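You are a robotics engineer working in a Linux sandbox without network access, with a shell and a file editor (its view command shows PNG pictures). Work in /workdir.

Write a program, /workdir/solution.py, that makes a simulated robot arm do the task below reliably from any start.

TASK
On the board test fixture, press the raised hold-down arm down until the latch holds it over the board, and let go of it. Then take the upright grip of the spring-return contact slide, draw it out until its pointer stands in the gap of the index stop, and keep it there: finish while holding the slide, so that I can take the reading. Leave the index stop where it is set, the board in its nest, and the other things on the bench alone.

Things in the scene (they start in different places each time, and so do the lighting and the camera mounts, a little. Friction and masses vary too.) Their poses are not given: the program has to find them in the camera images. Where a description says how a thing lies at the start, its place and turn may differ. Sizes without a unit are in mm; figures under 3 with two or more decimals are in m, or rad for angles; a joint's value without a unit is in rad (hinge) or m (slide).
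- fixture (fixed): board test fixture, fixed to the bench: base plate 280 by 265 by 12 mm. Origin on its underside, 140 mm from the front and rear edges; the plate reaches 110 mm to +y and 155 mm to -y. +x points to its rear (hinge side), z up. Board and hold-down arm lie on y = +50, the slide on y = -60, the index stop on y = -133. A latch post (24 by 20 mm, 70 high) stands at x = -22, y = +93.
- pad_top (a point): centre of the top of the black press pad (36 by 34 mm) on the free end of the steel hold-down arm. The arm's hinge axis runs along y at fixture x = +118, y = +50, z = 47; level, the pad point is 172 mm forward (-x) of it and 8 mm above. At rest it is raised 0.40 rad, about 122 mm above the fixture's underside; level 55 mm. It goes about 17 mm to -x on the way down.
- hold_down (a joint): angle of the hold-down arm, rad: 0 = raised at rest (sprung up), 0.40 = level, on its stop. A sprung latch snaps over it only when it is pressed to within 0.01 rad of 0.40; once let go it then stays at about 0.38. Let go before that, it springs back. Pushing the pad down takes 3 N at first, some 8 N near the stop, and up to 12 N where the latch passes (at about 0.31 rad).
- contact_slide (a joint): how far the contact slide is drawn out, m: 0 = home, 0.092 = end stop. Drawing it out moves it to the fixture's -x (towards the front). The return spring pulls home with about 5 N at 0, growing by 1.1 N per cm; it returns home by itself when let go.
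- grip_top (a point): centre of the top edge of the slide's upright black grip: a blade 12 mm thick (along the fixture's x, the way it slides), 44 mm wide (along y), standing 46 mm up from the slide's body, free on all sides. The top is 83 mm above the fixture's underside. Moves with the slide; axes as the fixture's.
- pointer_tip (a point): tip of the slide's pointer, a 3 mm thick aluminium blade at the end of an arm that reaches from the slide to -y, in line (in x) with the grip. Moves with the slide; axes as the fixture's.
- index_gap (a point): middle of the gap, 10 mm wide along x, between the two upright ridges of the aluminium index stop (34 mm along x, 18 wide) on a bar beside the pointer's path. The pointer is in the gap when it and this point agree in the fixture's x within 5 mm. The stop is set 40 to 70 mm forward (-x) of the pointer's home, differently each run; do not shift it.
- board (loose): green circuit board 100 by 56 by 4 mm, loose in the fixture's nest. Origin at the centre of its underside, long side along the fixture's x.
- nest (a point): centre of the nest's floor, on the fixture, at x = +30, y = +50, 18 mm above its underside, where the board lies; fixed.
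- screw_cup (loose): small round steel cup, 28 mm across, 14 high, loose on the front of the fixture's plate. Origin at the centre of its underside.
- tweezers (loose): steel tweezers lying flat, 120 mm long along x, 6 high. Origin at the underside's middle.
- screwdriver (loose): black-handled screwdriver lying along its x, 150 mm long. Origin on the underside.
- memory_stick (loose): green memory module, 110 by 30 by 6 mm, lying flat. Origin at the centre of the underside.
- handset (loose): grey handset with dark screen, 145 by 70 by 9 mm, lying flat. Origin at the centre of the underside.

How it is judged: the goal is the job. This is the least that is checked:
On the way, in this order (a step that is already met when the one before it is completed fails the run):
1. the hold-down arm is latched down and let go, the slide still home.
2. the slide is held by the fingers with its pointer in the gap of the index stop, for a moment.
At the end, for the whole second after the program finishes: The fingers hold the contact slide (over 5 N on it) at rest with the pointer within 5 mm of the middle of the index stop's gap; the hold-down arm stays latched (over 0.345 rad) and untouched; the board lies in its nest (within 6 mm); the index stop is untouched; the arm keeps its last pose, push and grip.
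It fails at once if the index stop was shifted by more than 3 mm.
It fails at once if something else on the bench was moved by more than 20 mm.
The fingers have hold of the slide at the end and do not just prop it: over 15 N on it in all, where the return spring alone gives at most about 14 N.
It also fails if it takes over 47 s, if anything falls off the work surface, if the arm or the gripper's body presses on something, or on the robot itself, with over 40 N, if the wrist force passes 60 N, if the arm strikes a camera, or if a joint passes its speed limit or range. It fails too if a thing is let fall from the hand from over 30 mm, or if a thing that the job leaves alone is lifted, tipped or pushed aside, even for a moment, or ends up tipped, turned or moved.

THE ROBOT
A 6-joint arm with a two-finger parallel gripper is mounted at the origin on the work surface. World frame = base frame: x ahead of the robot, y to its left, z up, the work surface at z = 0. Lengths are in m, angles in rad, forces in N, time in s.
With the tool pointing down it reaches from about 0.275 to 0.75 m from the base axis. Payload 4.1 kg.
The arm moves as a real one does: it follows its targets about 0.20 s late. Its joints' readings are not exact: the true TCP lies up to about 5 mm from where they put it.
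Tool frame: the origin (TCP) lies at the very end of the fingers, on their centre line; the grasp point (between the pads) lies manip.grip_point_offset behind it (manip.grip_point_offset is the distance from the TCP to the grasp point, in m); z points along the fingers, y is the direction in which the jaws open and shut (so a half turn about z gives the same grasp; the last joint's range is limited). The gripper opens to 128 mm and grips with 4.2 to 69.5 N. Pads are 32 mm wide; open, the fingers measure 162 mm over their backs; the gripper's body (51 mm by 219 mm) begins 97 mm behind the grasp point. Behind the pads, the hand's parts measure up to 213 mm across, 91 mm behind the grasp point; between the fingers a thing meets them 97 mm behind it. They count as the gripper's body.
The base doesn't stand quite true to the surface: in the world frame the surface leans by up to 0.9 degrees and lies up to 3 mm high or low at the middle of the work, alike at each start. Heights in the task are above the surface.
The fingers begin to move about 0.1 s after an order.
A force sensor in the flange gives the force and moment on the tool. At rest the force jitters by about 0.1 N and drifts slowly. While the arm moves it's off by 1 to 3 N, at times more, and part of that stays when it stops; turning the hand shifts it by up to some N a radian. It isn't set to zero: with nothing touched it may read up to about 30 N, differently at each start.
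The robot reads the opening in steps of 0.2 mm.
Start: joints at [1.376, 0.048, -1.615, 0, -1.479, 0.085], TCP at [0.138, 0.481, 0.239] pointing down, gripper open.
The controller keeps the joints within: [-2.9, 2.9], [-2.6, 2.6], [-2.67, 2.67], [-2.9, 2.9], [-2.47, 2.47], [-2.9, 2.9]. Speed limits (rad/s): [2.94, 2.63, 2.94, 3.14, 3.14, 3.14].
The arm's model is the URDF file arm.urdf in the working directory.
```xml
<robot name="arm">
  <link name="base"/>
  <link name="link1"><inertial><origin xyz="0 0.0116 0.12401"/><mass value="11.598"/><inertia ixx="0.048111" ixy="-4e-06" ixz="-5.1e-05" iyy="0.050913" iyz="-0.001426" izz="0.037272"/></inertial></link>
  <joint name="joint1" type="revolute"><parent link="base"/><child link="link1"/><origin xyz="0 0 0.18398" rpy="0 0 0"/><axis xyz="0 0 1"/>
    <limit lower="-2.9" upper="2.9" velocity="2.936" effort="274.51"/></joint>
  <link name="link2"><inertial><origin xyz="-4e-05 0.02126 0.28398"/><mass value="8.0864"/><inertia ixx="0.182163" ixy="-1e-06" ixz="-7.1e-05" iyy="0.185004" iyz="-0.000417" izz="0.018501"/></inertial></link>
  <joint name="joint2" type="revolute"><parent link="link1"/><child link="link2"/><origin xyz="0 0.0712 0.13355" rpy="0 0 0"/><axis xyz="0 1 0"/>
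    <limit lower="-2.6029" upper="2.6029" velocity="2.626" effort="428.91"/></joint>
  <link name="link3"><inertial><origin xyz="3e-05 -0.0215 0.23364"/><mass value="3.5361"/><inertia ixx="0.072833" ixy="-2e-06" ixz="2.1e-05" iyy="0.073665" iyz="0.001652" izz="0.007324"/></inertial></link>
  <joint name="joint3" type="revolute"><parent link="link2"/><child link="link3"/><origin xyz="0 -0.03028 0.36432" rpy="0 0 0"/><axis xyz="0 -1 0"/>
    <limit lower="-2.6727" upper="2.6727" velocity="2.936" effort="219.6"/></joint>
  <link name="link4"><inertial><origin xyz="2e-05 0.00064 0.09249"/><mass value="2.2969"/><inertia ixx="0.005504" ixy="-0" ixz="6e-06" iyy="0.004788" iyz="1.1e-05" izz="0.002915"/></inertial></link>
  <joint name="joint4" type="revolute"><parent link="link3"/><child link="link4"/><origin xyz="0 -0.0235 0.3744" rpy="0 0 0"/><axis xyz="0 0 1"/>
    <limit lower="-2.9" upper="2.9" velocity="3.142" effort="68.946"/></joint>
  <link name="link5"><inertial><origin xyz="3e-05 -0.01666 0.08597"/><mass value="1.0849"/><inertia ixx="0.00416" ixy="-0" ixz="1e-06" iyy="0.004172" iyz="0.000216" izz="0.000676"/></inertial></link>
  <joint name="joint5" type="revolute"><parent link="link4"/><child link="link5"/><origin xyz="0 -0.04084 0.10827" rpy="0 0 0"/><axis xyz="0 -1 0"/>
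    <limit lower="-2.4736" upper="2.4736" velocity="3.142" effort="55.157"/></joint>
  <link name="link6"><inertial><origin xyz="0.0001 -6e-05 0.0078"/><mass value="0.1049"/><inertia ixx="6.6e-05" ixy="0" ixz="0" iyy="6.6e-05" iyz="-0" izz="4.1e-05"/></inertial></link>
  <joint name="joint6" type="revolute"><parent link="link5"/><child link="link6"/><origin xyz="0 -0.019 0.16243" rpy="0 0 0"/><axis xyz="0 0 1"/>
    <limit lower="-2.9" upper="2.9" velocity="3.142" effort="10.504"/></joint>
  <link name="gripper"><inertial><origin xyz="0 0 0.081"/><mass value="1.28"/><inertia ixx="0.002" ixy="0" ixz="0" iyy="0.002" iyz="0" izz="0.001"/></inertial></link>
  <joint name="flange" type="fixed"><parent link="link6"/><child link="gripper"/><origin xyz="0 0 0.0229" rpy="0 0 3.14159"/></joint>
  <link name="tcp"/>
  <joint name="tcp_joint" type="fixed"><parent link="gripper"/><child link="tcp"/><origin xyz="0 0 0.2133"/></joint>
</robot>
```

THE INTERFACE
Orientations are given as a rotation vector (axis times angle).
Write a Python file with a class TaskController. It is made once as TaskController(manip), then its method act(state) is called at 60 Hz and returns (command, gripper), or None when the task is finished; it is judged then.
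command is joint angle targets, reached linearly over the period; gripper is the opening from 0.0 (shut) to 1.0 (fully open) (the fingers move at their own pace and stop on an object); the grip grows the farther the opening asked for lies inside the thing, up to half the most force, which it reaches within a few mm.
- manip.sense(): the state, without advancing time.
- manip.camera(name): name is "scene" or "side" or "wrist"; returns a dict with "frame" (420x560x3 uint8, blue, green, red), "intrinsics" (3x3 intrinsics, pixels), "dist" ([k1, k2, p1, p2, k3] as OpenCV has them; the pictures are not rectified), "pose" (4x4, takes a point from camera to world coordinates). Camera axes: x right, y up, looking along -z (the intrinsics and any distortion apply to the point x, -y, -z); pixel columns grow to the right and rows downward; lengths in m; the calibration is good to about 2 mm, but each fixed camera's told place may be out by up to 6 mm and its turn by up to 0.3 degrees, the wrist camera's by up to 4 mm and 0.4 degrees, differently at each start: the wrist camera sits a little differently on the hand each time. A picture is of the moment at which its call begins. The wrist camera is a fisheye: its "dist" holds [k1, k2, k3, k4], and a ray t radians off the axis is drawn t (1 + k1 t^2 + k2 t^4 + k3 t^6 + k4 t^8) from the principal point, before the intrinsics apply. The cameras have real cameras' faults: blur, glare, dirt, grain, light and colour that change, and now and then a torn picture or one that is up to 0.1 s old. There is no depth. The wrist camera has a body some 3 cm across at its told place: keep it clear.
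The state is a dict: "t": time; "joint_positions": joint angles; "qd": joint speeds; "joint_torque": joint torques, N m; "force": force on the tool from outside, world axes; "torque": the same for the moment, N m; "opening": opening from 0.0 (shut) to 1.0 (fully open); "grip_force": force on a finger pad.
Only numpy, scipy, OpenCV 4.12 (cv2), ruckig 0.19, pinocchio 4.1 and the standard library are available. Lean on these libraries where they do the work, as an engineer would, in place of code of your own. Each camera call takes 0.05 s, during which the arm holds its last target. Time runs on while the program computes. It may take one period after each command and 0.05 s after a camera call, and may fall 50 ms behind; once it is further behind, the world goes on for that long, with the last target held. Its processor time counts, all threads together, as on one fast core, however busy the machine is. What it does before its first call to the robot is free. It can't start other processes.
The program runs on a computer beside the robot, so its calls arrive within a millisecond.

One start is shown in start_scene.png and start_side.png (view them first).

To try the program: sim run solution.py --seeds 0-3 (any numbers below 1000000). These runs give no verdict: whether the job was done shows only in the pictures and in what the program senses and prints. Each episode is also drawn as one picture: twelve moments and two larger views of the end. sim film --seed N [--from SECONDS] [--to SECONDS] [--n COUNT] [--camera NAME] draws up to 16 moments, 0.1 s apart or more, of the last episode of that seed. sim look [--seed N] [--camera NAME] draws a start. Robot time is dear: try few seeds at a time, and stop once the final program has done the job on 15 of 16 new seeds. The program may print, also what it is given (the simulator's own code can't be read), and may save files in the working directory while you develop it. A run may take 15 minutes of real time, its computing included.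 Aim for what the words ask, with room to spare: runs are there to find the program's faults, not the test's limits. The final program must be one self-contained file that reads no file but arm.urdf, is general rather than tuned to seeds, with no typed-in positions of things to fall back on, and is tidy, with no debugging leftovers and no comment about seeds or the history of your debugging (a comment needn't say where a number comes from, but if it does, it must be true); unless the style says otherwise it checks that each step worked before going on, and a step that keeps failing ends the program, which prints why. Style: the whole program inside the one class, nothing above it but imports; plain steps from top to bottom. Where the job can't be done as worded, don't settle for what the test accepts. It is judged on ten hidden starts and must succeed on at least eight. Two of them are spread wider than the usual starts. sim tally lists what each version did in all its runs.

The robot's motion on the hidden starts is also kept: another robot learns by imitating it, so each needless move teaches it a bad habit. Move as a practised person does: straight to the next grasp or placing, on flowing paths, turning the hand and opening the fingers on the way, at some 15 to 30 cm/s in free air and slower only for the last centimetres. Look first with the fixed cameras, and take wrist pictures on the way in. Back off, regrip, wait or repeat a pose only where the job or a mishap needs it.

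View /workdir/start_scene.png

View /workdir/start_side.png

```bash
cd /workdir; ls -la; sim --help; sim look --help; sim run --help; nproc; which python python3; python3 -c "import cv2, scipy, pinocchio, ruckig; print('ok')"; python3 -c "import matplotlib"
```

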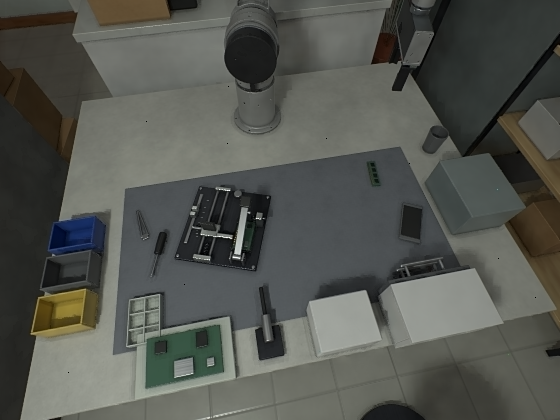

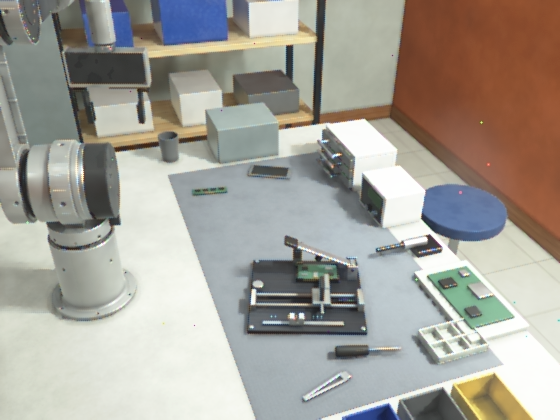

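```text
total 524
drwxr-xr-x  3 agent agent   4096 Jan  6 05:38 .
drwxr-xr-x 23 root  root    4096 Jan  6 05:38 ..
-rw-r--r--  1 agent agent   3057 Jan  1  1970 arm.urdf
drwxr-xr-x  2 agent agent   4096 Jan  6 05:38 pics
-rw-r--r--  1 agent agent 229815 Jan  1  1970 start_scene.png
-rw-r--r--  1 agent agent 284693 Jan  1  1970 start_side.png
usage: sim [-h] {run,look,film,tally} ...

positional arguments:
  {run,look,film,tally}

options:
  -h, --help            show this help message and exit
usage: sim look [-h] [--seed SEED] [--camera CAMERA]

options:
  -h, --help       show this help message and exit
  --seed SEED
  --camera CAMERA
usage: sim run [-h] [--seeds SEEDS] [--film] program

positional arguments:
  program

options:
  -h, --help     show this help message and exit
  --seeds SEEDS
  --film
4
/bin/python
/bin/python3
ok
Traceback (most recent call last):
  File "<string>", line 1, in <module>
    import matplotlib
ModuleNotFoundError: No module named 'matplotlib'
```

```bash
cd /workdir; for s in 0 1 2 3 4 5; do sim look --seed $s; done; sim look --seed 0 --camera wrist; ls -la pics; sim tally
```

```text
picture: /workdir/pics/look_1.png
picture: /workdir/pics/look_2.png
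picture: /workdir/pics/look_3.png
picture: /workdir/pics/look_4.png
picture: /workdir/pics/look_5.png
picture: /workdir/pics/look_6.png
picture: /workdir/pics/look_7.png
total 2140
drwxr-xr-x 2 agent agent   4096 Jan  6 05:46 .
drwxr-xr-x 3 agent agent   4096 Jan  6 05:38 ..
-rw-r--r-- 1 agent agent 462842 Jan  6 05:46 look_1.png
-rw-r--r-- 1 agent agent 278660 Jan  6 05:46 look_2.png
-rw-r--r-- 1 agent agent 252010 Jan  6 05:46 look_3.png
-rw-r--r-- 1 agent agent 260992 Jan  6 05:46 look_4.png
-rw-r--r-- 1 agent agent 256061 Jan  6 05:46 look_5.png
-rw-r--r-- 1 agent agent 478187 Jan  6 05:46 look_6.png
-rw-r--r-- 1 agent agent 180292 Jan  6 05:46 look_7.png
no runs yet
```

```bash
cd /workdir; python3 -c "
import cv2,numpy as np
I=[cv2.imread(f'pics/look_{i}.png') for i in range(1,8)]
print([i.shape for i in I])
cv2.imwrite('m.png',np.vstack([np.hstack(I[:3]),np.hstack(I[3:6])]))"
```

View /workdir/m.png

View /workdir/pics/look_7.png

```text
[(420, 560, 3), (420, 560, 3), (420, 560, 3), (420, 560, 3), (420, 560, 3), (420, 560, 3), (420, 560, 3)]
```

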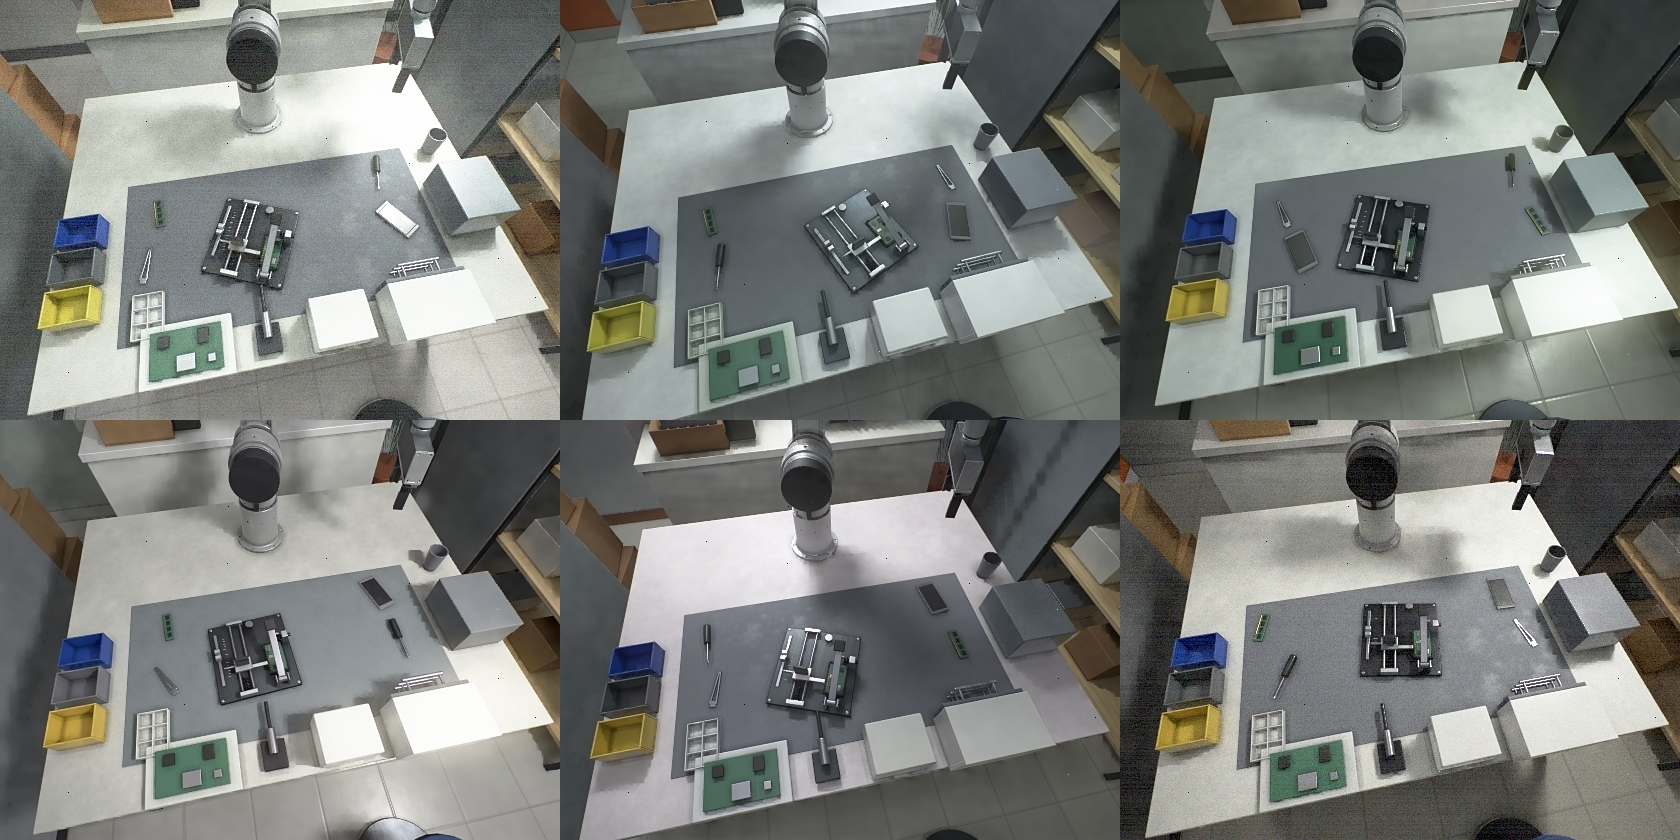

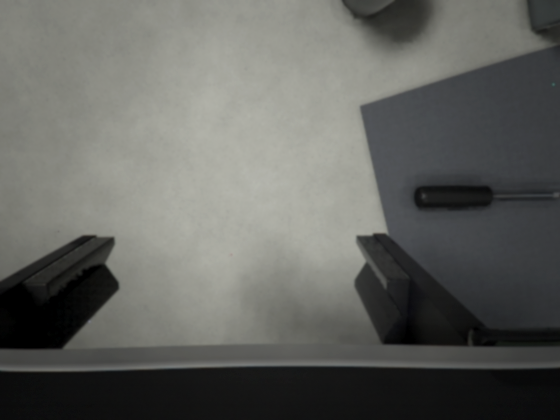

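```bash
cd /workdir; mkdir -p data; cat > probe0.py <<'E'
import numpy as np, pickle, time
class TaskController:
    def __init__(s,m): s.m=m
    def act(s,st):
        d={n:[s.m.camera(n) for _ in range(2)] for n in ("scene","side","wrist")}
        d['st']=st
        tag=str(time.time_ns())
        pickle.dump(d,open(f'data/p0_{tag}.pkl','wb'))
        print(tag, s.m.grip_point_offset, [a for a in dir(s.m) if not a.startswith('_')])
        return None
E
sim run probe0.py --seeds 0-5; python3 -c "
import pickle,glob,numpy as np
np.set_printoptions(precision=4,suppress=True)
for f in sorted(glob.glob('data/p0*'))[:2]:
    d=pickle.load(open(f,'rb'));print(d['st'])
    for n in ('scene','side','wrist'):
        c=d[n][0];print(n,c.keys(),c['intrinsics'],c['dist'],c['pose'],sep='\n')
"
```

```text
seed 0: ran (1.6 s)
  peaks (forces smoothed over 0.04 s; joint_speed as a share of its limit): {'wrist_N': 0.04, 'joint_speed': 0.0}
  printed:
    1799215401717371598 0.0115 ['Unreachable', 'camera', 'grip_point_offset', 'sense']
seed 1: ran (1.6 s)
  peaks (forces smoothed over 0.04 s; joint_speed as a share of its limit): {'wrist_N': 0.04, 'joint_speed': 0.0}
  printed:
    1799215401746461331 0.0115 ['Unreachable', 'camera', 'grip_point_offset', 'sense']
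seed 2: ran (1.6 s)
  peaks (forces smoothed over 0.04 s; joint_speed as a share of its limit): {'wrist_N': 0.04, 'joint_speed': 0.0}
  printed:
    1799215401606834913 0.0115 ['Unreachable', 'camera', 'grip_point_offset', 'sense']
seed 3: ran (1.6 s)
  peaks (forces smoothed over 0.04 s; joint_speed as a share of its limit): {'wrist_N': 0.04, 'joint_speed': 0.0}
  printed:
    1799215401713684152 0.0115 ['Unreachable', 'camera', 'grip_point_offset', 'sense']
seed 4: ran (1.6 s)
  peaks (forces smoothed over 0.04 s; joint_speed as a share of its limit): {'wrist_N': 0.04, 'joint_speed': 0.0}
  printed:
    1799215404022325983 0.0115 ['Unreachable', 'camera', 'grip_point_offset', 'sense']
seed 5: ran (1.6 s)
  peaks (forces smoothed over 0.04 s; joint_speed as a share of its limit): {'wrist_N': 0.04, 'joint_speed': 0.0}
  printed:
    1799215404138823626 0.0115 ['Unreachable', 'camera', 'grip_point_offset', 'sense']
6 run
{'t': 0.0, 'joint_positions': array([ 1.3759,  0.0482, -1.6156,  0.0001, -1.4789,  0.0849]), 'qd': array([-0.0003, -0.0006,  0.0005,  0.0004,  0.0001, -0.0007]), 'joint_torque': array([  0.3454, -37.111 ,  30.173 ,  -1.3672,  -0.0337,  -0.0095]), 'force': array([ -0.6938,  -6.4346, -25.5418]), 'torque': array([ 0.1954,  0.3602, -0.0942]), 'grip_force': 0.0, 'opening': 1.000591439688716}
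scene
dict_keys(['frame', 'intrinsics', 'dist', 'pose'])
[[305.0833   0.     279.7917]
 [  0.     305.0833 209.7917]
 [  0.       0.       1.    ]]
[0. 0. 0. 0. 0.]
[[ 0.166  -0.8618  0.4793  0.9952]
 [ 0.9861  0.1465 -0.0781 -0.091 ]
 [-0.0029  0.4856  0.8742  0.9453]
 [ 0.      0.      0.      1.    ]]
side
dict_keys(['frame', 'intrinsics', 'dist', 'pose'])
[[579.425    0.     294.9875]
 [  0.     579.425  224.9   ]
 [  0.       0.       1.    ]]
[0.0486 0.     0.     0.     0.    ]
[[ 0.9294  0.1994 -0.3105  0.061 ]
 [-0.3685  0.5436 -0.7541 -1.1712]
 [ 0.0184  0.8153  0.5787  0.9843]
 [ 0.      0.      0.      1.    ]]
wrist
dict_keys(['frame', 'intrinsics', 'dist', 'pose'])
[[370.475    0.     279.5   ]
 [  0.     371.4083 209.5   ]
 [  0.       0.       1.    ]]
[ 0.37    1.0895 -2.0858  0.9109]
[[ 0.9611  0.2686  0.0643  0.1809]
 [-0.2762  0.9344  0.225   0.544 ]
 [ 0.0004 -0.2341  0.9722  0.4306]
 [ 0.      0.      0.      1.    ]]
{'t': 0.0, 'joint_positions': array([ 1.3759,  0.0482, -1.6156,  0.0001, -1.4789,  0.0849]), 'qd': array([-0.0005,  0.0004, -0.    ,  0.0006, -0.0008, -0.0005]), 'joint_torque': array([  0.3343, -37.1306,  30.17  ,  -1.3524,  -0.0275,  -0.0019]), 'force': array([8.3972, 0.0105, 0.8706]), 'torque': array([-0.0038, -0.1097, -0.0525]), 'grip_force': 0.0, 'opening': 1.000591439688716}
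scene
dict_keys(['frame', 'intrinsics', 'dist', 'pose'])
[[305.0833   0.     279.7917]
 [  0.     305.0833 209.7917]
 [  0.       0.       1.    ]]
[0. 0. 0. 0. 0.]
[[ 0.1878 -0.8583  0.4776  0.9945]
 [ 0.9822  0.163  -0.0932 -0.1065]
 [ 0.0021  0.4866  0.8736  0.9465]
 [ 0.      0.      0.      1.    ]]
side
dict_keys(['frame', 'intrinsics', 'dist', 'pose'])
[[579.425    0.     294.9875]
 [  0.     579.425  224.9   ]
 [  0.       0.       1.    ]]
[0.0486 0.     0.     0.     0.    ]
[[ 0.9302  0.1928 -0.3123  0.045 ]
 [-0.3665  0.5293 -0.7652 -1.1654]
 [ 0.0178  0.8262  0.563   0.9487]
 [ 0.      0.      0.      1.    ]]
wrist
dict_keys(['frame', 'intrinsics', 'dist', 'pose'])
[[370.475    0.     279.5   ]
 [  0.     371.4083 209.5   ]
 [  0.       0.       1.    ]]
[ 0.37    1.0895 -2.0858  0.9109]
[[ 0.9611  0.2686  0.0643  0.1809]
 [-0.2762  0.9344  0.225   0.544 ]
 [ 0.0004 -0.2341  0.9722  0.4306]
 [ 0.      0.      0.      1.    ]]
```

```bash
cd /workdir; mv data/p0_1799215401717371598.pkl data/s0.pkl; mv data/p0_1799215401746461331.pkl data/s1.pkl; mv data/p0_1799215401606834913.pkl data/s2.pkl; mv data/p0_1799215401713684152.pkl data/s3.pkl; mv data/p0_1799215404022325983.pkl data/s4.pkl; mv data/p0_1799215404138823626.pkl data/s5.pkl
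cat > lib.py <<'E'
import numpy as np, cv2, pickle, pinocchio as pin
np.set_printoptions(precision=4,suppress=True,linewidth=150)
def project(c,P):
    T=c['pose'];p=(P-T[:3,3])@T[:3,:3]*[1,-1,-1];K=c['intrinsics'];d=c['dist']
    if len(d)==4:
        r=np.hypot(p[...,0],p[...,1])+1e-12;t=np.arctan2(r,p[...,2]);t2=t*t
        s=t*(1+t2*(d[0]+t2*(d[1]+t2*(d[2]+t2*d[3]))))/r
        s=np.where(t>0.95,1e3,s)
        x=p[...,0]*s;y=p[...,1]*s
    else:
        x=p[...,0]/p[...,2];y=p[...,1]/p[...,2];r2=x*x+y*y;s=1+r2*(d[0]+r2*(d[1]+r2*d[4]));x=x*s;y=y*s
    return np.stack([K[0,0]*x+K[0,2],K[1,1]*y+K[1,2]],-1)
def F(x,y,yaw,z=0):
    T=np.eye(4);c,s=np.cos(yaw),np.sin(yaw);T[:2,:2]=[[c,-s],[s,c]];T[:3,3]=x,y,z;return T
def ortho(c,T,z,xr,yr,res):
    # rows: -x (x up), cols: -y
    X,Y=np.meshgrid(np.arange(xr[1],xr[0],-res),np.arange(yr[1],yr[0],-res),indexing='ij')
    P=np.stack([X,Y,X*0+z],-1)@T[:3,:3].T+T[:3,3]
    uv=project(c,P).astype(np.float32)
    return cv2.remap(c['frame'],uv[...,0],uv[...,1],cv2.INTER_CUBIC)
M=pin.buildModelFromUrdf('arm.urdf');D=M.createData();TCP=M.getFrameId('tcp')
def fk(q):
    pin.framesForwardKinematics(M,D,np.array(q));return D.oMf[TCP].homogeneous.copy()
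E
python3 -c "
from lib import *
rows=[]
for n in ('scene','side'):
  rows.append([ortho(pickle.load(open(f'data/s{i}.pkl','rb'))[n][0],np.eye(4),0.012,(0.25,0.8),(-0.35,0.25),0.001) for i in range(6)])
cv2.imwrite('m.png',np.vstack([np.hstack(rows[0][:3]),np.hstack(rows[1][:3])]))
d=pickle.load(open('data/s0.pkl','rb'));T=fk(d['st']['joint_positions']);print(T,np.linalg.inv(T)@d['wrist'][0]['pose'],sep='\n')
t=np.arange(0,1.3,.1);k=d['wrist'][0]['dist'];print(370*t*(1+k[0]*t**2+k[1]*t**4+k[2]*t**6+k[3]*t**8))
"
```

View /workdir/m.png

```text
[[ 0.2762  0.9611 -0.0003  0.138 ]
 [ 0.9611 -0.2762 -0.0011  0.4801]
 [-0.0011  0.     -1.      0.238 ]
 [ 0.      0.      0.      1.    ]]
[[-0.      0.9725  0.233   0.0731]
 [ 1.      0.0001 -0.0003  0.0237]
 [-0.0003  0.233  -0.9725 -0.1927]
 [ 0.      0.      0.      1.    ]]
[  0.      37.1408  75.2144 115.5134 159.7128 209.3377 264.7071 323.7484 381.5673 432.2709 475.2724 529.1656 657.2322]
```

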